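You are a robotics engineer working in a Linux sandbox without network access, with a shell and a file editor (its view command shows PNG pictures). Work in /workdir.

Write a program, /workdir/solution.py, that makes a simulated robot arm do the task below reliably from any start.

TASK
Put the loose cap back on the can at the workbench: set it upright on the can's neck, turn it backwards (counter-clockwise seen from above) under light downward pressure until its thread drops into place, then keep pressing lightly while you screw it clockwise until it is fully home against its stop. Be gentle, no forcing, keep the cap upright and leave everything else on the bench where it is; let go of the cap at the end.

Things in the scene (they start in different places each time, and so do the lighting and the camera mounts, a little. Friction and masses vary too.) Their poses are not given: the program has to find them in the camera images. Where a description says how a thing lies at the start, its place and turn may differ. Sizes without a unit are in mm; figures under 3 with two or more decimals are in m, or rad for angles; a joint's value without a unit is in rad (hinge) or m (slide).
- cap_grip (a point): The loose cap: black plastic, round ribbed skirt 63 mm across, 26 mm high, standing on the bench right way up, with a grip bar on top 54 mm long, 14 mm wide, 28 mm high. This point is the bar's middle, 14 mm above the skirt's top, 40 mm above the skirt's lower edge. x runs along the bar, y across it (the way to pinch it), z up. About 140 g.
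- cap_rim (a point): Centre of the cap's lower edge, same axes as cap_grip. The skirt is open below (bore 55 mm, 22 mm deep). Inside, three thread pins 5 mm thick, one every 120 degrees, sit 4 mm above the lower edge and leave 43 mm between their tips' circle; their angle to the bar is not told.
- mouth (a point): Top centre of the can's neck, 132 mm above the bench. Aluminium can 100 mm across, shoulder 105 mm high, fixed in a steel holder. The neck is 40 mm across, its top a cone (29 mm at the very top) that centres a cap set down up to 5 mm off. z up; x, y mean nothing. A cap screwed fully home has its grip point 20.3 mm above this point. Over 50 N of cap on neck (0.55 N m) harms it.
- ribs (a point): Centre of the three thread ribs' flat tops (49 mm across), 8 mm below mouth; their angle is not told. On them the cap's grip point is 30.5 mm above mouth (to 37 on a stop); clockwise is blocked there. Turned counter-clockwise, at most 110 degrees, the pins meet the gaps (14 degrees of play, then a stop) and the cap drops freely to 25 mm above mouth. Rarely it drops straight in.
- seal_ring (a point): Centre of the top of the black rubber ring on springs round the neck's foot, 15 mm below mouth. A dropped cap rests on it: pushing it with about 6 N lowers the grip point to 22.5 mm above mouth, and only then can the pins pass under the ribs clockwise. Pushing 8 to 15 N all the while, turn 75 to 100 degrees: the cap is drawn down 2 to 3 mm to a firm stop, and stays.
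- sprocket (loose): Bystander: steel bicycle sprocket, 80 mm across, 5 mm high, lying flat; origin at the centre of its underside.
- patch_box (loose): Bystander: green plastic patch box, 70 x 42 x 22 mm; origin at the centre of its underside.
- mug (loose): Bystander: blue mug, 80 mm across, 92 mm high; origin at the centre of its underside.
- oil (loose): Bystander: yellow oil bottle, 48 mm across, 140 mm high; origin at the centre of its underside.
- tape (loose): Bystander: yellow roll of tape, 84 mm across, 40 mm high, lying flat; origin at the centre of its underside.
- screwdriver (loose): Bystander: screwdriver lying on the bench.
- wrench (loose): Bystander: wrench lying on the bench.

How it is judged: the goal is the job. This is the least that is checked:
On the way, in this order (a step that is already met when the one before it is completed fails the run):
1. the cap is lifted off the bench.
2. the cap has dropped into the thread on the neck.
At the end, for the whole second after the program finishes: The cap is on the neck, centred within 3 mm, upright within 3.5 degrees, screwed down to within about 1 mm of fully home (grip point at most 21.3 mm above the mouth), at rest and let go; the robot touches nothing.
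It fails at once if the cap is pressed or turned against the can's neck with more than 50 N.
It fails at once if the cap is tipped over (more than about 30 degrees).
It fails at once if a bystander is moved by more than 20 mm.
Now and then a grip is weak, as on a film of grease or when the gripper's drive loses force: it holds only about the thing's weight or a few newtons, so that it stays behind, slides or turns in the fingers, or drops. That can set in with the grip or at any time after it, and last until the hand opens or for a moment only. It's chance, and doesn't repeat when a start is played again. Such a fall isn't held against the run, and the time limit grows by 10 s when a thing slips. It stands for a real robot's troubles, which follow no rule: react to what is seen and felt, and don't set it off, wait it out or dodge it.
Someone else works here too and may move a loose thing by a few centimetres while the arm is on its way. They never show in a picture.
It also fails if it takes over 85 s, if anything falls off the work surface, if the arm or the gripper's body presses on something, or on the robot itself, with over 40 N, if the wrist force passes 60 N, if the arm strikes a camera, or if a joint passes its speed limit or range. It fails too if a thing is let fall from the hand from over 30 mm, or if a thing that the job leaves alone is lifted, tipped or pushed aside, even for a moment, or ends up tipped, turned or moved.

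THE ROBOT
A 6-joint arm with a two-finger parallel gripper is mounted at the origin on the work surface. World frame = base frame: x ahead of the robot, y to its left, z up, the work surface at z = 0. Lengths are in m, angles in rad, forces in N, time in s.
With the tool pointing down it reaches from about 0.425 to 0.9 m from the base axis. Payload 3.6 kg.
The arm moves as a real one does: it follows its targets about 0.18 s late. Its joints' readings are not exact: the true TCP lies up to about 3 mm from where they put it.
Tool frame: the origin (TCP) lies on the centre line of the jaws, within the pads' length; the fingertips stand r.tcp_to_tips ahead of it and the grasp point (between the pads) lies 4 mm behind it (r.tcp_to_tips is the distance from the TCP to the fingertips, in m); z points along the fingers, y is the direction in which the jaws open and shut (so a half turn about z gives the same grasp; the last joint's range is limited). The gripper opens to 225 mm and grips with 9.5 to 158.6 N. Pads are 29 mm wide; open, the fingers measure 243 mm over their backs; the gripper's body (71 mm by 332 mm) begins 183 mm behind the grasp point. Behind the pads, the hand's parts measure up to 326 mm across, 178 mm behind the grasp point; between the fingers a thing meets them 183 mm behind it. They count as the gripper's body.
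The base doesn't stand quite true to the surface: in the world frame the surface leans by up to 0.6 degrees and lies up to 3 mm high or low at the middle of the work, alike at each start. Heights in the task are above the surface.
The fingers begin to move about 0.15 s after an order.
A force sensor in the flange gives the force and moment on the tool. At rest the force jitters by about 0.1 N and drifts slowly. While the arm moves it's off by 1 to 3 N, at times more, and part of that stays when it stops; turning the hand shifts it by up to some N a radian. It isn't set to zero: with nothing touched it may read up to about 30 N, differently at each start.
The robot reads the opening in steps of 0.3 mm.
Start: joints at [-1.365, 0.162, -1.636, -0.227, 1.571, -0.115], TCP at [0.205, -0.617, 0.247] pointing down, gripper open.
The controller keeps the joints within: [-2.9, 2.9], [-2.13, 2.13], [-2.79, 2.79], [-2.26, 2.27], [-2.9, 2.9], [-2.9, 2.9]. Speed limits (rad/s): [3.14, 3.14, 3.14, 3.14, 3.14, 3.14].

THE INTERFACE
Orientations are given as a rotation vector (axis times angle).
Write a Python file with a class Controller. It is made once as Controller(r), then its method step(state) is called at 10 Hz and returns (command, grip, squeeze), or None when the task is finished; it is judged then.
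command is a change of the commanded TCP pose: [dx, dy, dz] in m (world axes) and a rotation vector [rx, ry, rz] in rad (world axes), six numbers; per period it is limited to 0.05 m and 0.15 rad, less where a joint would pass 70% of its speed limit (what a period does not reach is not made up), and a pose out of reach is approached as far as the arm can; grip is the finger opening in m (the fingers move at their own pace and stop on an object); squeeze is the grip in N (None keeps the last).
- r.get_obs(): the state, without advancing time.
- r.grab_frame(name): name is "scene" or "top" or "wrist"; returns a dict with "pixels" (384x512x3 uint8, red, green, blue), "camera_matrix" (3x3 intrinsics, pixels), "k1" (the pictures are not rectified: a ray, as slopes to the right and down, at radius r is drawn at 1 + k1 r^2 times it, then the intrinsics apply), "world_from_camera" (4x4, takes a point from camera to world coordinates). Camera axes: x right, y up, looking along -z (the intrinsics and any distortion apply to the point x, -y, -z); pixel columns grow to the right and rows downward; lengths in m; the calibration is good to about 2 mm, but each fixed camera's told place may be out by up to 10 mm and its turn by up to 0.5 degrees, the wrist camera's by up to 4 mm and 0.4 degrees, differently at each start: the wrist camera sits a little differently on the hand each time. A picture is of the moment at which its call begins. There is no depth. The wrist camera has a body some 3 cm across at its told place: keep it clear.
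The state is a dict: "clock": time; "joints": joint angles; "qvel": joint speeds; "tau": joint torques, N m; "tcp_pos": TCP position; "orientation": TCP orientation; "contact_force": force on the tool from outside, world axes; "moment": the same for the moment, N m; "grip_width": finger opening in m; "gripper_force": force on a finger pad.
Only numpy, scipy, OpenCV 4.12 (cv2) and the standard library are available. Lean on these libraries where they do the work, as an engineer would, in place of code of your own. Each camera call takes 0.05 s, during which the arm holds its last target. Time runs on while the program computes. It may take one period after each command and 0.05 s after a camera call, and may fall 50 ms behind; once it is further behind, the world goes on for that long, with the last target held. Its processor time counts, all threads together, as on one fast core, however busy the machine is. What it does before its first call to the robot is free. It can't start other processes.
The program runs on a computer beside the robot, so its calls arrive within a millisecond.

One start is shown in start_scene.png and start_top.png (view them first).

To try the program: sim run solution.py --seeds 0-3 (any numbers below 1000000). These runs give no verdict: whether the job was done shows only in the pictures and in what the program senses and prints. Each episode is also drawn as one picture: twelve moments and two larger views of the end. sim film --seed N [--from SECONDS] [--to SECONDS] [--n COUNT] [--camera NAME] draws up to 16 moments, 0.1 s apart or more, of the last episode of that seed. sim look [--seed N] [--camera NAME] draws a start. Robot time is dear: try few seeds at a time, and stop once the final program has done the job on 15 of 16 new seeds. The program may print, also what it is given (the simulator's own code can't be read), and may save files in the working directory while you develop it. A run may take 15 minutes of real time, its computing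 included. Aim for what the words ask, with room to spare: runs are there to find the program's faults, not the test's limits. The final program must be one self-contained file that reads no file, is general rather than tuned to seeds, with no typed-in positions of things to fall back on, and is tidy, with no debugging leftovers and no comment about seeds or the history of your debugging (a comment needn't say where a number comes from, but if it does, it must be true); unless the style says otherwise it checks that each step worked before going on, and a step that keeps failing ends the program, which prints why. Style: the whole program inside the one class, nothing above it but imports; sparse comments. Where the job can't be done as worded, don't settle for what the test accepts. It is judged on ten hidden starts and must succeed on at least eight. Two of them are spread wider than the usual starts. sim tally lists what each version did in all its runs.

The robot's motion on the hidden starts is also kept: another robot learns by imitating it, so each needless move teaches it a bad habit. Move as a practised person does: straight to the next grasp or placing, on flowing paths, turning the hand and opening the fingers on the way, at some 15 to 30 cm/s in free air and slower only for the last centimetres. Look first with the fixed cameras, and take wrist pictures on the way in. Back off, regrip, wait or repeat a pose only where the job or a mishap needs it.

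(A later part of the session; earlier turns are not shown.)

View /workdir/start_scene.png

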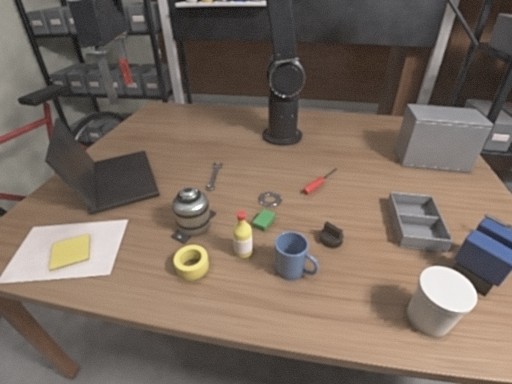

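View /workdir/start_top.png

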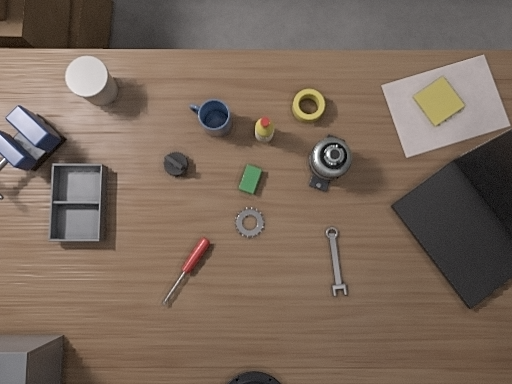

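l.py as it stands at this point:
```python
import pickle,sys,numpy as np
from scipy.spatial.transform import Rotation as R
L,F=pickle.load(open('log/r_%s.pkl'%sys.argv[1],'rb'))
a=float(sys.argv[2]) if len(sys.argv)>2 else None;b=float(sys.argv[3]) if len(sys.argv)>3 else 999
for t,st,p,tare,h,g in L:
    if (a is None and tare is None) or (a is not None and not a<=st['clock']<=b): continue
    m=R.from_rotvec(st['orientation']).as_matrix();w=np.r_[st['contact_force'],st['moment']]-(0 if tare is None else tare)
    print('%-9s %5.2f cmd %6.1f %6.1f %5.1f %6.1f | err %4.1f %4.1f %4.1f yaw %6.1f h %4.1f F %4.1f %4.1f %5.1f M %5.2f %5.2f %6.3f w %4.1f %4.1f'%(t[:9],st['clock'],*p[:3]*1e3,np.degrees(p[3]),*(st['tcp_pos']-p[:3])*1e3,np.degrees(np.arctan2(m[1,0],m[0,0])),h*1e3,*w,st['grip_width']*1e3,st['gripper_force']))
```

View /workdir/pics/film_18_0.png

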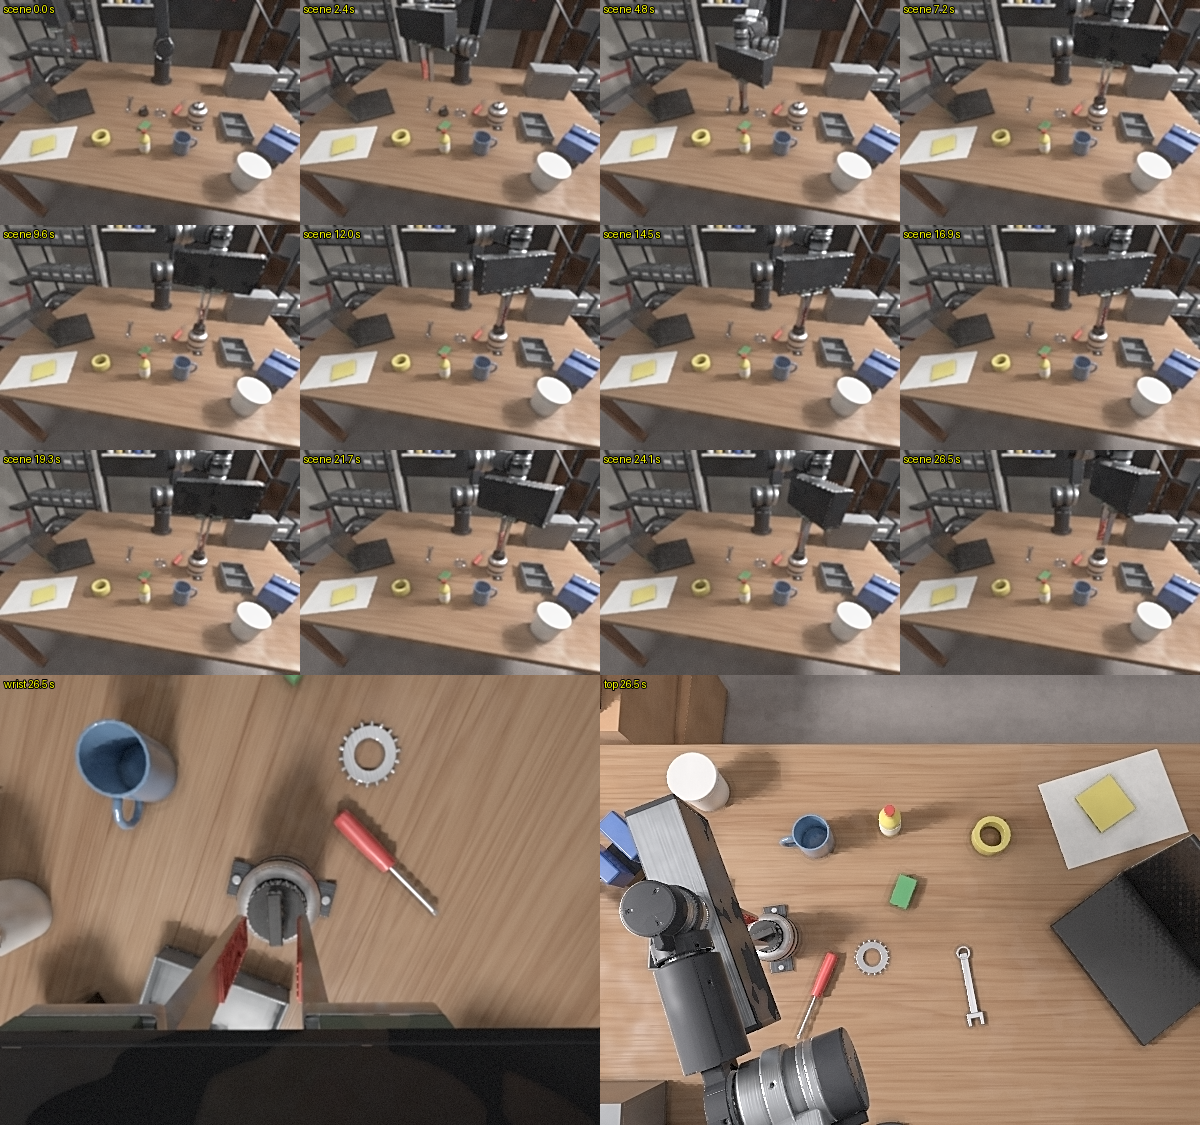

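```bash
cd /workdir; python3 l.py 15352 20 | awk 'NR%2==0 || NR>22'; echo; python3 l.py 15353 10.5 14.2; echo; python3 l.py 15354 | tail -n +18 | awk 'NR<45|| NR%3==0'
```

```text
screw     20.18 cmd  486.6  251.2 151.0  -21.8 | err  1.4 -0.5  0.4 yaw  -17.5 h 20.8 F -0.6 -0.7  12.6 M -0.04  0.12  0.198 w 13.9 11.0
screw     20.38 cmd  486.6  251.2 151.0  -24.6 | err  1.4 -0.6  0.3 yaw  -20.4 h 20.7 F -0.2 -0.4  12.1 M -0.04  0.12  0.204 w 13.9 11.0
screw     20.57 cmd  486.6  251.2 151.1  -27.5 | err  1.4 -0.6  0.3 yaw  -23.3 h 20.8 F  0.1  0.1  12.1 M  0.00  0.13  0.214 w 13.9 11.0
screw     20.77 cmd  486.6  251.2 151.1  -30.4 | err  1.4 -0.6  0.2 yaw  -26.1 h 20.7 F -0.3  0.1  12.3 M  0.01  0.12  0.218 w 13.9 11.0
screw     20.98 cmd  486.6  251.2 151.2  -33.2 | err  1.3 -0.6  0.1 yaw  -29.0 h 20.7 F  0.9  0.3  11.8 M  0.04  0.10  0.254 w 13.9 11.0
screw     21.18 cmd  486.6  251.2 151.2  -36.1 | err  1.3 -0.6  0.0 yaw  -31.9 h 20.7 F  0.8  0.6  12.4 M  0.06  0.12  0.236 w 13.9 11.0
screw     21.38 cmd  486.6  251.2 151.3  -39.0 | err  1.4 -0.6 -0.0 yaw  -34.7 h 20.7 F  0.8  1.2  12.5 M  0.10  0.10  0.236 w 13.9 11.0
screw     21.57 cmd  486.6  251.2 151.4  -41.8 | err  1.3 -0.6 -0.1 yaw  -37.6 h 20.7 F  1.4  1.8  11.7 M  0.09  0.06  0.235 w 13.9 11.0
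screw     21.77 cmd  486.6  251.2 151.4  -44.7 | err  1.4 -0.6 -0.1 yaw  -40.4 h 20.7 F  2.1  2.0  12.0 M  0.13  0.06  0.239 w 13.9 11.0
screw     21.98 cmd  486.6  251.2 151.5  -47.6 | err  1.4 -0.6 -0.2 yaw  -43.3 h 20.7 F  1.9  1.6  12.4 M  0.14  0.06  0.237 w 13.9 11.0
screw     22.18 cmd  486.6  251.2 151.5  -50.4 | err  1.4 -0.6 -0.2 yaw  -46.2 h 20.7 F  2.5  1.6  11.8 M  0.16  0.05  0.252 w 13.9 11.0
screw     22.27 cmd  486.6  251.2 151.6  -51.9 | err  1.3 -0.6 -0.3 yaw  -47.6 h 20.7 F  2.5  1.7  12.2 M  0.18  0.04  0.260 w 13.9 11.0
screw     22.38 cmd  486.6  251.2 151.6  -53.3 | err  1.3 -0.6 -0.3 yaw  -49.0 h 20.7 F  3.1  2.5  12.2 M  0.21  0.06  0.250 w 13.9 11.0
screw     22.48 cmd  486.6  251.2 151.6  -54.7 | err  1.4 -0.6 -0.3 yaw  -50.5 h 20.7 F  3.2  1.8  11.9 M  0.20  0.03  0.251 w 13.9 11.0
screw     22.57 cmd  486.6  251.2 151.7  -56.1 | err  1.4 -0.6 -0.4 yaw  -51.9 h 20.7 F  3.0  2.0  12.4 M  0.22  0.02  0.237 w 13.9 11.0
screw     22.68 cmd  486.6  251.2 151.7  -57.6 | err  1.3 -0.6 -0.4 yaw  -53.3 h 20.7 F  3.5  1.3  11.9 M  0.21  0.04  0.265 w 13.9 11.0
screw     22.77 cmd  486.6  251.2 151.7  -59.0 | err  1.4 -0.6 -0.4 yaw  -54.8 h 20.7 F  3.8  1.6  11.8 M  0.21 -0.00  0.265 w 13.9 11.0
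screw     22.88 cmd  486.6  251.2 151.7  -60.4 | err  1.3 -0.6 -0.4 yaw  -56.2 h 20.7 F  4.2  2.7  11.9 M  0.24  0.00  0.279 w 13.9 11.0
screw     22.98 cmd  486.6  251.2 151.7  -61.9 | err  1.4 -0.6 -0.4 yaw  -57.6 h 20.8 F  3.6  1.9  11.8 M  0.22 -0.01  0.264 w 13.9 11.0
screw     23.07 cmd  486.6  251.2 151.8  -63.3 | err  1.4 -0.6 -0.5 yaw  -59.1 h 20.7 F  4.1  1.5  12.6 M  0.23 -0.01  0.259 w 13.9 11.0
screw     23.18 cmd  486.6  251.2 151.8  -64.7 | err  1.4 -0.6 -0.5 yaw  -60.5 h 20.7 F  3.8  2.2  11.5 M  0.19 -0.01  0.266 w 13.9 11.0
screw     23.27 cmd  486.6  251.2 151.8  -66.2 | err  1.4 -0.6 -0.5 yaw  -61.9 h 20.8 F  4.5  2.0  11.7 M  0.26 -0.01  0.253 w 13.9 11.0
screw     23.38 cmd  486.6  251.2 151.8  -67.6 | err  1.4 -0.6 -0.5 yaw  -63.4 h 20.8 F  5.1  2.1  11.8 M  0.20 -0.06  0.273 w 13.9 11.0
screw     23.48 cmd  486.8  251.1 151.8  -67.6 | err  1.2 -0.5 -0.5 yaw  -64.8 h 20.8 F  8.2 -0.8  10.7 M -0.64 -1.16  0.362 w 14.1 11.1
screw     23.57 cmd  487.1  251.1 151.8  -67.6 | err  1.0 -0.7 -0.5 yaw  -66.1 h 20.7 F 11.2 -0.2  11.0 M -0.49 -1.92  0.360 w 14.1 11.1
screw     23.68 cmd  487.3  250.9 151.8  -67.6 | err  0.8 -0.7 -0.5 yaw  -66.8 h 20.7 F  8.6 -1.1  11.1 M -0.72 -1.44  0.398 w 14.1 11.1
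screw     23.77 cmd  487.5  250.8 151.8  -67.6 | err  0.6 -0.6 -0.5 yaw  -67.0 h 20.7 F  9.1 -0.7  11.1 M -0.70 -1.35  0.428 w 14.1 11.2
screw     23.88 cmd  487.8  250.7 151.8  -67.6 | err  0.3 -0.5 -0.5 yaw  -67.1 h 20.8 F  9.0 -0.8  11.4 M -0.69 -1.35  0.438 w 14.1 11.2
screw     23.98 cmd  488.0  250.6 151.8  -67.6 | err  0.1 -0.4 -0.5 yaw  -67.1 h 20.7 F  8.9 -0.9  10.8 M -0.69 -1.34  0.439 w 14.1 11.2
let_go    24.07 cmd  488.0  250.6 151.8  -67.6 | err  0.1 -0.4 -0.5 yaw  -67.1 h 20.8 F  9.1 -0.7  10.7 M -0.70 -1.35  0.447 w 14.1 11.2
let_go    24.18 cmd  488.0  250.6 151.8  -67.6 | err  0.1 -0.4 -0.5 yaw  -67.1 h 20.7 F  8.9 -0.7  10.9 M -0.70 -1.35  0.448 w 14.1 11.2
let_go    24.27 cmd  488.0  250.6 151.8  -67.6 | err  0.0 -0.3 -0.6 yaw  -67.1 h 20.6 F  7.2  1.2   2.8 M  0.17 -0.34  0.065 w 17.2  0.0
let_go    24.38 cmd  488.0  250.6 151.8  -67.6 | err -0.6 -0.5 -1.0 yaw  -67.3 h 20.3 F  6.0  2.3   1.6 M  0.27 -0.21  0.064 w 28.8  0.0
let_go    24.48 cmd  488.0  250.6 158.8  -67.6 | err -1.3 -0.8 -8.5 yaw  -67.4 h 19.8 F  5.4  1.8   1.4 M  0.26 -0.12  0.064 w 41.0  0.0
let_go    24.57 cmd  488.0  250.6 172.8  -67.6 | err -2.0 -1.3 -22.9 yaw  -67.5 h 19.3 F  5.4  1.7   0.6 M  0.19 -0.08  0.071 w 43.5  0.0
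let_go    24.68 cmd  488.0  250.6 185.4  -67.6 | err -2.4 -1.6 -33.6 yaw  -67.5 h 21.3 F  5.6  2.4  -1.8 M  0.27 -0.17  0.075 w 44.0  0.0
let_go    24.77 cmd  488.0  250.6 194.5  -67.6 | err -1.6 -1.3 -33.1 yaw  -67.6 h 30.9 F  5.2  1.6   0.5 M  0.27 -0.18  0.065 w 44.0  0.0
let_go    24.88 cmd  488.0  250.6 200.1  -67.6 | err -0.9 -1.1 -26.7 yaw  -67.6 h 42.9 F  5.6  2.7   1.7 M  0.25 -0.16  0.061 w 44.0  0.0
let_go    24.98 cmd  488.0  250.6 201.8  -67.6 | err -0.6 -1.0 -17.9 yaw  -67.6 h 53.4 F  5.7  1.7   1.3 M  0.25 -0.17  0.056 w 44.0  0.0
let_go    25.07 cmd  488.0  250.6 201.8  -67.6 | err -0.4 -1.0 -9.5 yaw  -67.6 h 61.8 F  6.4  2.0   1.6 M  0.27 -0.13  0.062 w 44.0  0.0
          25.18 cmd  488.0  250.6 201.8  -67.6 | err -0.1 -0.8 -4.0 yaw  -67.6 h 67.3 F  5.5  1.5   1.9 M  0.24 -0.15  0.058 w 44.0  0.0

bear_down 10.50 cmd  583.3 -273.6 165.0  -15.5 | err  0.1 -0.3  2.1 yaw  -15.5 h 38.2 F  0.1 -0.2  -0.2 M -0.00 -0.01  0.004 w 13.9 11.0
bear_down 10.60 cmd  583.3 -273.6 164.4  -15.5 | err  0.0 -0.3  2.1 yaw  -15.5 h 37.6 F  0.4 -0.2  -0.3 M -0.01 -0.02 -0.006 w 13.9 11.0
bear_down 10.70 cmd  583.3 -273.6 163.8  -15.5 | err  0.0 -0.3  2.1 yaw  -15.5 h 37.0 F -0.1 -0.2  -0.1 M -0.03 -0.02  0.003 w 13.9 11.0
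bear_down 10.80 cmd  583.3 -273.6 163.2  -15.5 | err  0.1 -0.3  2.1 yaw  -15.5 h 36.4 F -0.2 -0.1  -0.3 M -0.02 -0.05 -0.018 w 13.9 11.0
bear_down 10.90 cmd  583.3 -273.6 162.6  -15.5 | err  0.1 -0.4  2.2 yaw  -15.5 h 35.9 F  0.5 -0.2   0.3 M -0.08 -0.16 -0.002 w 13.9 11.0
bear_down 11.00 cmd  583.4 -273.6 162.0  -15.5 | err  0.2 -0.4  2.2 yaw  -15.5 h 35.3 F  0.7 -0.8   0.0 M -0.15 -0.30 -0.014 w 13.9 11.0
bear_down 11.10 cmd  583.4 -273.6 161.4  -15.5 | err  0.1 -0.3  2.3 yaw  -15.5 h 34.7 F  0.8 -0.5   0.2 M -0.17 -0.36  0.009 w 13.9 11.0
bear_down 11.20 cmd  583.4 -273.6 160.8  -15.5 | err  0.1 -0.3  2.2 yaw  -15.5 h 34.1 F  0.9 -0.2   0.9 M -0.05 -0.38  0.011 w 13.9 11.0
bear_down 11.30 cmd  583.5 -273.5 161.1  -15.5 | err  0.2 -0.4  1.4 yaw  -15.5 h 33.6 F  0.5  1.0   2.4 M  0.40 -0.36  0.044 w 13.9 11.0
bear_down 11.40 cmd  583.6 -273.4 161.1  -15.5 | err  0.2 -0.6  1.1 yaw  -15.5 h 33.2 F  2.0  2.2   3.6 M  0.94 -0.80  0.126 w 13.9 11.0
bear_down 11.50 cmd  583.7 -273.2 161.0  -15.5 | err  0.1 -0.8  1.1 yaw  -15.5 h 33.2 F  2.3  2.4   4.1 M  1.00 -0.96  0.152 w 13.9 11.0
turn_back 11.60 cmd  583.9 -273.1 161.0  -14.1 | err -0.0 -1.0  1.1 yaw  -15.5 h 33.1 F  2.2  2.8   5.3 M  1.06 -0.95  0.155 w 13.9 11.0
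turn_back 11.70 cmd  584.0 -272.9 161.0  -11.3 | err -0.2 -1.1  1.0 yaw  -15.5 h 33.0 F  1.7  2.7   6.4 M  1.13 -0.85  0.134 w 13.9 11.0
turn_back 11.80 cmd  584.2 -272.8 160.8   -7.8 | err -0.3 -1.2  1.0 yaw  -14.6 h 32.8 F  2.5  1.6   3.2 M  0.51 -1.06  0.102 w 13.9 11.0
turn_back 11.90 cmd  584.2 -272.8 160.2   -6.4 | err -0.5 -1.3  1.2 yaw  -12.7 h 32.5 F -0.1  0.2   0.6 M -0.11 -0.15 -0.024 w 13.9 11.0
bear_down 12.00 cmd  584.2 -272.8 159.6   -6.4 | err -0.5 -1.2  1.5 yaw  -10.1 h 32.2 F  1.2 -0.7  -0.6 M -0.11 -0.28 -0.012 w 13.9 11.0
bear_down 12.10 cmd  584.3 -272.8 159.0   -6.4 | err -0.9 -1.0  1.5 yaw   -8.0 h 31.5 F  2.4  0.6  -0.6 M -0.21 -0.79  0.015 w 13.9 11.0
bear_down 12.20 cmd  584.4 -272.8 158.4   -6.4 | err -0.9 -1.0  1.6 yaw   -7.0 h 31.0 F  1.2  0.8   0.2 M -0.11 -0.58 -0.003 w 13.9 11.0
bear_down 12.30 cmd  584.4 -272.9 157.8   -6.4 | err -0.9 -1.1  1.7 yaw   -6.7 h 30.5 F  0.7  0.8   0.4 M -0.05 -0.35 -0.023 w 13.9 11.0
bear_down 12.40 cmd  584.4 -272.9 157.2   -6.4 | err -0.8 -1.1  1.7 yaw   -6.6 h 30.0 F  0.2  0.3   0.2 M -0.04 -0.18  0.002 w 13.9 11.0
bear_down 12.50 cmd  584.4 -272.9 157.5   -6.4 | err -0.7 -1.2  1.0 yaw   -6.5 h 29.5 F -1.1  0.8   1.5 M -0.03  0.15 -0.017 w 13.9 11.0
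bear_down 12.60 cmd  584.3 -272.8 157.4   -6.4 | err -0.5 -1.3  0.8 yaw   -6.5 h 29.2 F -2.1  1.4   3.2 M  0.27  0.55  0.020 w 13.9 11.0
bear_down 12.70 cmd  584.2 -272.8 157.3   -6.4 | err -0.4 -1.4  0.7 yaw   -6.5 h 29.1 F -2.7  0.5   3.6 M  0.08  0.68 -0.000 w 13.9 11.0
bear_down 12.80 cmd  584.2 -272.9 157.2   -6.4 | err -0.0 -1.1  0.9 yaw   -6.5 h 29.2 F -2.0 -0.4   3.2 M -0.43  0.53  0.016 w 13.9 11.0
bear_down 12.90 cmd  584.1 -272.9 157.1   -6.4 | err  0.2 -0.7  1.0 yaw   -6.4 h 29.1 F -1.1 -0.7   3.1 M -0.63  0.35 -0.005 w 13.9 11.0
bear_down 13.00 cmd  584.1 -273.0 157.0   -6.4 | err  0.2 -0.5  1.0 yaw   -6.4 h 29.1 F -1.0 -1.5   3.1 M -0.72  0.20 -0.020 w 13.9 11.0
bear_down 13.10 cmd  584.1 -273.1 156.9   -6.4 | err  0.3 -0.3  1.1 yaw   -6.4 h 29.0 F -0.7 -1.4   3.2 M -0.74  0.07 -0.025 w 13.9 11.0
bear_down 13.20 cmd  584.1 -273.2 156.8   -6.4 | err  0.3 -0.2  1.1 yaw   -6.4 h 28.9 F -0.7 -1.7   3.3 M -0.77  0.02 -0.020 w 13.9 11.0
bear_down 13.30 cmd  584.1 -273.3 156.7   -6.4 | err  0.2 -0.1  1.1 yaw   -6.4 h 28.9 F -0.6 -1.3   3.4 M -0.81 -0.03 -0.039 w 13.9 11.0
bear_down 13.40 cmd  584.1 -273.5 156.7   -6.4 | err  0.2 -0.0  1.1 yaw   -6.4 h 28.8 F -0.0 -1.8   4.1 M -0.80 -0.07 -0.031 w 13.9 11.0
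bear_down 13.50 cmd  584.1 -273.6 156.6   -6.4 | err  0.2  0.1  0.8 yaw   -6.3 h 28.4 F -0.4 -1.7   3.9 M -0.90 -0.11 -0.031 w 13.9 11.0
bear_down 13.60 cmd  584.1 -273.7 156.5   -6.4 | err  0.3  0.2  0.7 yaw   -6.3 h 28.3 F -0.4 -1.7   4.1 M -0.87 -0.04 -0.048 w 13.9 11.0
bear_down 13.70 cmd  584.1 -273.8 156.4   -6.4 | err  0.3  0.3  0.7 yaw   -6.3 h 28.2 F -0.7 -1.5   3.9 M -0.82  0.04 -0.034 w 13.9 11.0
bear_down 13.80 cmd  584.1 -273.9 156.3   -6.4 | err  0.3  0.4  0.7 yaw   -6.3 h 28.1 F -0.8 -1.3   4.2 M -0.77  0.16 -0.044 w 13.9 11.0
bear_down 13.90 cmd  584.1 -274.0 156.3   -6.4 | err  0.4  0.5  0.7 yaw   -6.4 h 28.0 F -1.2 -1.0   4.2 M -0.68  0.27 -0.055 w 13.9 11.0
bear_down 14.00 cmd  584.0 -274.1 156.2   -6.4 | err  0.4  0.6  0.7 yaw   -6.3 h 28.0 F -1.5 -0.8   4.3 M -0.59  0.43 -0.033 w 13.9 11.0
bear_down 14.10 cmd  583.9 -274.1 156.1   -6.4 | err  0.5  0.6  0.7 yaw   -6.3 h 27.9 F -2.3 -0.3   4.4 M -0.46  0.61 -0.032 w 13.9 11.0
bear_down 14.20 cmd  583.9 -274.2 156.1   -6.4 | err  0.5  0.6  0.7 yaw   -6.3 h 27.8 F -0.4 -0.4   4.5 M -0.46  0.09 -0.025 w 13.9 11.0

bear_down 11.10 cmd  397.6 -264.8 162.5  -36.9 | err  0.0 -0.3  2.1 yaw  -36.9 h 32.7 F -0.2 -0.0   0.0 M  0.03 -0.01  0.015 w 13.9 11.0
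bear_down 11.20 cmd  397.6 -264.8 161.9  -36.9 | err  0.1 -0.3  2.1 yaw  -36.9 h 32.2 F  0.1  0.2   0.4 M  0.00 -0.00  0.004 w 13.9 11.0
bear_down 11.30 cmd  397.6 -264.8 161.3  -36.9 | err  0.0 -0.3  2.1 yaw  -36.9 h 31.5 F -0.2  0.1   0.3 M -0.01 -0.00 -0.004 w 13.9 11.0
bear_down 11.40 cmd  397.6 -264.8 160.7  -36.9 | err  0.0 -0.3  2.1 yaw  -36.9 h 31.0 F  0.0 -0.2   0.3 M  0.01  0.01 -0.003 w 13.9 11.0
bear_down 11.50 cmd  397.6 -264.8 160.1  -36.9 | err  0.0 -0.3  2.1 yaw  -36.9 h 30.4 F -0.2 -0.4   0.1 M -0.04 -0.05 -0.004 w 13.9 11.0
bear_down 11.60 cmd  397.6 -264.8 159.5  -36.9 | err  0.1 -0.3  2.2 yaw  -36.9 h 29.8 F -0.1 -0.3   0.1 M -0.07 -0.06 -0.003 w 13.9 11.0
bear_down 11.70 cmd  397.6 -264.8 159.9  -36.9 | err  0.2 -0.4  1.3 yaw  -36.9 h 29.4 F -0.8  0.6   3.9 M  0.21  0.21  0.019 w 13.9 11.0
turn_back 11.80 cmd  397.5 -264.8 160.0  -35.5 | err  0.5 -0.7  1.1 yaw  -36.9 h 29.2 F -1.6  1.1   7.7 M  0.38  0.47 -0.014 w 13.9 11.0
turn_back 11.90 cmd  397.5 -264.8 160.0  -32.6 | err  0.6 -0.8  1.1 yaw  -36.8 h 29.2 F -0.6  0.4   7.2 M  0.21  0.17 -0.025 w 13.9 11.0
turn_back 12.00 cmd  397.5 -264.8 160.0  -29.2 | err  0.6 -0.8  1.1 yaw  -36.0 h 29.2 F -0.2 -0.6   6.5 M -0.11  0.10 -0.014 w 13.9 11.0
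turn_back 12.10 cmd  397.5 -264.8 159.8  -25.7 | err  0.6 -0.8  1.3 yaw  -34.0 h 29.2 F -0.8 -0.1   3.9 M -0.21  0.22 -0.035 w 13.9 11.0
turn_back 12.20 cmd  397.5 -264.8 159.6  -24.9 | err  0.6 -0.8  1.4 yaw  -31.2 h 29.2 F  0.4 -0.4   1.3 M  0.04  0.00  0.014 w 13.9 11.0
bear_down 12.30 cmd  397.5 -264.8 159.5  -24.9 | err  0.3 -0.5  1.2 yaw  -28.2 h 28.7 F  0.8  0.5   1.3 M  0.11 -0.19  0.004 w 13.9 11.0
bear_down 12.40 cmd  397.6 -264.8 158.9  -24.9 | err  0.0 -0.3  1.5 yaw  -26.2 h 28.5 F  0.9  0.0   0.6 M -0.21 -0.41 -0.003 w 13.9 11.0
bear_down 12.50 cmd  397.6 -264.8 158.3  -24.9 | err  0.0 -0.3  1.9 yaw  -25.4 h 28.3 F  1.1 -1.0   0.3 M -0.18 -0.35 -0.002 w 13.9 11.0
bear_down 12.60 cmd  397.6 -264.8 157.7  -24.9 | err  0.0 -0.3  2.0 yaw  -25.1 h 27.8 F  0.5 -0.6   0.6 M -0.22 -0.31  0.016 w 13.9 11.0
bear_down 12.70 cmd  397.6 -264.9 157.9  -24.9 | err  0.0 -0.3  1.2 yaw  -24.9 h 27.3 F  0.9 -0.8   1.7 M -0.22 -0.39  0.046 w 13.9 11.0
bear_down 12.80 cmd  397.7 -264.9 157.3  -24.9 | err  0.0 -0.3  1.4 yaw  -24.9 h 26.8 F  1.8 -0.1   1.0 M -0.25 -0.68  0.088 w 13.9 11.0
bear_down 12.90 cmd  397.8 -264.9 157.4  -24.9 | err -0.1 -0.3  1.1 yaw  -24.9 h 26.6 F  1.7 -0.2   1.2 M -0.20 -0.77  0.086 w 13.9 11.0
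bear_down 13.00 cmd  398.0 -264.9 156.8  -24.9 | err -0.1 -0.3  1.4 yaw  -24.9 h 26.3 F  2.0 -0.3   1.1 M -0.16 -0.81  0.098 w 13.9 11.0
bear_down 13.10 cmd  398.1 -264.9 156.5  -24.9 | err -0.2 -0.3  1.4 yaw  -24.9 h 26.1 F  2.1  0.2   1.3 M -0.10 -0.80  0.088 w 13.9 11.0
bear_down 13.20 cmd  398.2 -265.0 155.9  -24.9 | err -0.3 -0.3  1.6 yaw  -24.9 h 25.7 F  2.0  0.1   0.9 M -0.04 -0.84  0.081 w 13.9 11.0
bear_down 13.30 cmd  398.3 -264.9 155.3  -24.9 | err -0.3 -0.4  1.9 yaw  -24.9 h 25.3 F  1.5  0.6   1.1 M  0.05 -0.76  0.080 w 13.9 11.0
bear_down 13.40 cmd  398.4 -264.9 154.7  -24.9 | err -0.4 -0.4  1.9 yaw  -24.9 h 24.8 F  1.5  0.2   0.6 M  0.08 -0.62  0.054 w 13.9 11.0
bear_down 13.50 cmd  398.4 -264.9 154.7  -24.9 | err -0.5 -0.4  1.3 yaw  -24.9 h 24.1 F -0.0 -0.2   1.6 M -0.08 -0.16  0.048 w 13.9 11.0
bear_down 13.60 cmd  398.3 -264.9 154.5  -24.9 | err -0.3 -0.6  1.2 yaw  -24.9 h 23.7 F -1.1  1.1   3.2 M  0.50  0.22  0.022 w 13.9 11.0
bear_down 13.70 cmd  398.3 -264.8 154.2  -24.9 | err -0.2 -0.7  1.1 yaw  -24.9 h 23.5 F -1.1  1.5   3.4 M  0.57  0.34  0.010 w 13.9 11.0
bear_down 13.80 cmd  398.2 -264.7 154.0  -24.9 | err -0.1 -0.8  1.1 yaw  -24.9 h 23.2 F -1.2  1.6   3.7 M  0.60  0.42 -0.003 w 13.9 11.0
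bear_down 13.90 cmd  398.2 -264.7 153.8  -24.9 | err -0.1 -0.9  1.2 yaw  -24.9 h 23.0 F -0.9  1.8   4.0 M  0.61  0.40  0.006 w 13.9 11.0
bear_down 14.00 cmd  398.1 -264.6 153.5  -24.9 | err -0.1 -0.9  1.2 yaw  -24.9 h 22.8 F -1.0  1.4   4.1 M  0.54  0.32 -0.002 w 13.9 11.0
bear_down 14.10 cmd  398.1 -264.5 153.3  -24.9 | err -0.0 -1.0  1.3 yaw  -24.9 h 22.7 F -0.4  1.3   4.5 M  0.47  0.24 -0.003 w 13.9 11.0
bear_down 14.20 cmd  398.1 -264.5 153.1  -24.9 | err -0.0 -1.0  1.3 yaw  -24.9 h 22.5 F -0.4  1.0   4.6 M  0.39  0.12  0.000 w 13.9 11.0
bear_down 14.30 cmd  398.1 -264.5 152.9  -24.9 | err -0.0 -1.0  1.3 yaw  -24.9 h 22.3 F  0.3  1.1   4.9 M  0.29  0.00  0.001 w 13.9 11.0
bear_down 14.40 cmd  398.1 -264.5 152.7  -24.9 | err -0.1 -1.0  1.3 yaw  -24.9 h 22.1 F  0.4  0.6   5.0 M  0.22 -0.08  0.011 w 13.9 11.0
bear_down 14.50 cmd  398.1 -264.5 152.5  -24.9 | err -0.1 -0.9  1.3 yaw  -24.9 h 21.9 F  0.5  0.3   5.4 M  0.12 -0.20 -0.008 w 13.9 11.0
bear_down 14.60 cmd  398.1 -264.5 152.3  -24.9 | err -0.1 -1.0  1.3 yaw  -24.9 h 21.7 F  0.8  0.5   5.7 M  0.06 -0.28  0.006 w 13.9 11.0
bear_down 14.70 cmd  398.1 -264.6 152.1  -24.9 | err -0.0 -0.8  1.2 yaw  -24.9 h 21.5 F -0.5 -1.7   6.0 M -0.75  0.26 -0.004 w 13.9 11.0
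bear_down 14.80 cmd  398.0 -264.7 151.9  -24.9 | err  0.1 -0.5  1.2 yaw  -24.9 h 21.3 F -1.2 -2.4   6.0 M -0.96  0.38  0.009 w 13.9 11.0
bear_down 14.90 cmd  398.0 -264.9 151.8  -24.9 | err  0.2 -0.3  1.1 yaw  -24.9 h 21.0 F -1.1 -2.4   6.5 M -0.99  0.38  0.008 w 13.9 11.0
bear_down 15.00 cmd  397.9 -265.0 151.6  -24.9 | err  0.3 -0.2  1.2 yaw  -24.9 h 20.9 F -1.3 -2.3   6.6 M -0.97  0.43 -0.016 w 13.9 11.0
bear_down 15.10 cmd  397.8 -265.2 151.5  -24.9 | err  0.3 -0.0  1.1 yaw  -24.9 h 20.7 F -1.9 -1.9   6.9 M -0.90  0.50 -0.008 w 13.9 11.0
bear_down 15.20 cmd  397.7 -265.3 151.3  -24.9 | err  0.4  0.1  1.1 yaw  -24.9 h 20.5 F -1.7 -1.8   7.0 M -0.84  0.58 -0.009 w 13.9 11.0
bear_down 15.30 cmd  397.6 -265.4 151.2  -24.9 | err  0.5  0.2  1.1 yaw  -24.9 h 20.3 F -1.9 -1.8   7.3 M -0.80  0.65 -0.019 w 13.9 11.0
bear_down 15.40 cmd  397.5 -265.5 151.0  -24.9 | err  0.6  0.3  1.0 yaw  -24.9 h 20.2 F -2.0 -1.8   7.7 M -0.75  0.68 -0.001 w 13.9 11.0
bear_down 15.50 cmd  397.4 -265.6 150.9  -24.9 | err  0.7  0.4  1.0 yaw  -24.9 h 20.1 F -2.1 -1.5   7.9 M -0.75  0.68 -0.033 w 13.9 11.0
bear_down 15.80 cmd  397.1 -266.0 150.5  -24.9 | err  1.0  0.7  1.1 yaw  -24.9 h 19.7 F -2.0 -1.5   8.4 M -0.72  0.70 -0.011 w 13.9 11.0
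bear_down 16.10 cmd  396.8 -266.3 150.2  -24.9 | err  1.4  1.1  1.1 yaw  -24.9 h 19.4 F -2.1 -1.5   8.7 M -0.74  0.68 -0.013 w 13.9 11.0
bear_down 16.40 cmd  396.5 -266.6 149.9  -24.9 | err  1.6  1.4  1.1 yaw  -24.9 h 19.1 F -1.7 -1.7   8.8 M -0.74  0.65  0.000 w 13.9 11.0
bear_down 16.70 cmd  396.2 -267.0 149.6  -24.9 | err  1.9  1.7  1.2 yaw  -24.9 h 18.9 F -1.9 -1.6   9.3 M -0.75  0.65 -0.022 w 13.9 11.0
bear_down 17.00 cmd  396.0 -267.3 149.3  -24.9 | err  2.2  2.1  1.2 yaw  -24.9 h 18.6 F -1.8 -2.1   9.4 M -0.75  0.63 -0.029 w 13.9 11.0
bear_down 17.30 cmd  396.1 -267.1 149.0  -24.9 | err  2.0  1.8  1.2 yaw  -24.9 h 18.4 F  1.2  2.0   9.7 M  0.67 -0.55 -0.006 w 13.9 11.0
bear_down 17.60 cmd  396.3 -266.8 148.8  -24.9 | err  1.7  1.4  1.2 yaw  -24.9 h 18.1 F  1.3  2.0  10.0 M  0.76 -0.49  0.007 w 13.9 11.0
bear_down 17.90 cmd  396.5 -266.5 148.6  -24.9 | err  1.6  1.1  1.2 yaw  -24.9 h 17.9 F  0.8  2.3  10.2 M  0.79 -0.45  0.026 w 13.9 11.0
screw     18.20 cmd  396.5 -266.1 148.8  -29.2 | err  1.6  0.7  1.0 yaw  -25.4 h 17.8 F -0.0  1.7  12.5 M  0.64  0.04  0.137 w 13.9 10.9
screw     18.50 cmd  396.5 -266.1 148.8  -33.5 | err  1.6  0.7  0.9 yaw  -29.3 h 17.8 F -0.2  0.9  11.6 M  0.00  0.10  0.152 w 13.9 11.0
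screw     18.80 cmd  396.5 -266.1 148.9  -37.8 | err  1.6  0.7  0.8 yaw  -33.6 h 17.9 F -0.0  0.3  12.3 M  0.01  0.11  0.157 w 13.9 11.0
screw     19.10 cmd  396.5 -266.1 148.9  -42.1 | err  1.5  0.7  0.8 yaw  -37.9 h 17.8 F -0.3 -0.4  11.8 M  0.00  0.10  0.166 w 13.9 11.0
screw     19.40 cmd  396.5 -266.1 149.0  -46.4 | err  1.6  0.7  0.7 yaw  -42.2 h 17.9 F -0.4 -0.3  11.8 M  0.01  0.08  0.184 w 13.9 11.0
screw     19.70 cmd  396.5 -266.1 149.1  -50.7 | err  1.6  0.7  0.7 yaw  -46.5 h 17.8 F -0.6 -0.7  11.8 M  0.00  0.07  0.179 w 13.9 11.0
screw     20.00 cmd  396.5 -266.1 149.2  -55.0 | err  1.6  0.7  0.6 yaw  -50.8 h 17.9 F -0.6 -1.1  11.9 M -0.01  0.06  0.173 w 13.9 11.0
screw     20.30 cmd  396.5 -266.1 149.2  -59.3 | err  1.6  0.7  0.5 yaw  -55.1 h 17.9 F -0.5 -1.0  12.1 M -0.01  0.05  0.184 w 13.9 11.0
screw     20.60 cmd  396.5 -266.1 149.3  -63.6 | err  1.6  0.6  0.4 yaw  -59.4 h 17.9 F -0.3 -0.4  12.0 M -0.03  0.04  0.194 w 13.9 11.0
screw     20.90 cmd  396.5 -266.1 149.4  -67.9 | err  1.6  0.7  0.3 yaw  -63.7 h 17.9 F -1.1 -1.7  12.3 M -0.03  0.04  0.200 w 13.9 11.0
screw     21.20 cmd  396.5 -266.1 149.5  -72.2 | err  1.5  0.7  0.2 yaw  -68.0 h 17.8 F -1.3 -0.9  12.2 M -0.02  0.02  0.188 w 13.9 11.0
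screw     21.50 cmd  396.5 -266.1 149.6  -76.5 | err  1.6  0.7  0.2 yaw  -72.3 h 17.8 F -0.2 -1.1  12.0 M -0.04  0.02  0.202 w 13.9 11.0
screw     21.80 cmd  396.5 -266.1 149.7  -80.8 | err  1.6  0.7  0.1 yaw  -76.5 h 17.8 F -0.7 -1.7  11.7 M -0.04  0.01  0.213 w 13.9 11.0
screw     22.10 cmd  396.5 -266.1 149.8  -85.1 | err  1.6  0.6 -0.0 yaw  -80.9 h 17.8 F -0.6 -2.0  12.4 M -0.14 -0.05  0.209 w 13.9 11.0
screw     22.40 cmd  396.5 -266.1 149.9  -89.4 | err  1.6  0.7 -0.1 yaw  -85.1 h 17.9 F -0.9 -2.0  12.7 M -0.05  0.01  0.211 w 13.9 11.0
screw     22.70 cmd  396.5 -266.1 150.0  -93.7 | err  1.6  0.7 -0.2 yaw  -89.4 h 17.9 F -1.0 -1.5  12.7 M -0.08 -0.00  0.195 w 13.9 11.0
screw     23.00 cmd  396.5 -266.1 150.1  -98.0 | err  1.6  0.7 -0.3 yaw  -93.7 h 17.8 F -1.8 -2.1  12.2 M -0.10  0.00  0.209 w 13.9 11.0
screw     23.30 cmd  396.5 -266.1 150.1 -102.2 | err  1.6  0.7 -0.4 yaw  -98.0 h 17.9 F -1.3 -2.2  11.9 M -0.30 -0.07  0.218 w 13.9 11.0
screw     23.60 cmd  396.6 -266.3 150.2 -106.5 | err  1.5  0.9 -0.5 yaw -102.3 h 17.8 F -1.1 -3.4  12.0 M -0.67 -0.04  0.198 w 13.9 11.0
screw     23.90 cmd  396.5 -266.7 150.3 -110.8 | err  1.5  1.2 -0.5 yaw -106.6 h 17.9 F -2.1 -3.9  12.1 M -0.88  0.10  0.200 w 13.9 11.0
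screw     24.20 cmd  396.0 -267.2 150.4 -112.3 | err  1.9  1.5 -0.7 yaw -110.7 h 17.8 F -6.8 -4.1  13.3 M -0.83  1.95  0.350 w 14.1 11.1
screw     24.50 cmd  394.9 -267.4 150.5 -112.3 | err  2.8  1.4 -0.8 yaw -111.7 h 17.8 F -6.3 -0.4  12.0 M  0.52  1.74  0.395 w 14.1 11.1
let_go    24.80 cmd  394.7 -267.3 150.5 -112.3 | err  2.7  0.9 -0.8 yaw -111.8 h 17.8 F -4.0  1.3  11.2 M  1.02  0.93  0.279 w 14.1 11.0
let_go    25.10 cmd  394.7 -267.3 157.5 -112.3 | err  0.4  0.9 -9.0 yaw -112.1 h 16.6 F -1.1 -2.2   0.2 M -0.32 -0.07  0.045 w 40.7  0.0
let_go    25.40 cmd  394.7 -267.3 193.2 -112.3 | err -2.4  1.8 -32.3 yaw -112.2 h 29.0 F -0.9 -1.7   0.1 M -0.35 -0.13  0.065 w 44.0  0.0
let_go    25.70 cmd  394.7 -267.3 200.5 -112.3 | err -1.6  0.9 -9.2 yaw -112.3 h 59.4 F -1.9 -2.1   2.9 M -0.30 -0.09  0.053 w 44.0  0.0
```

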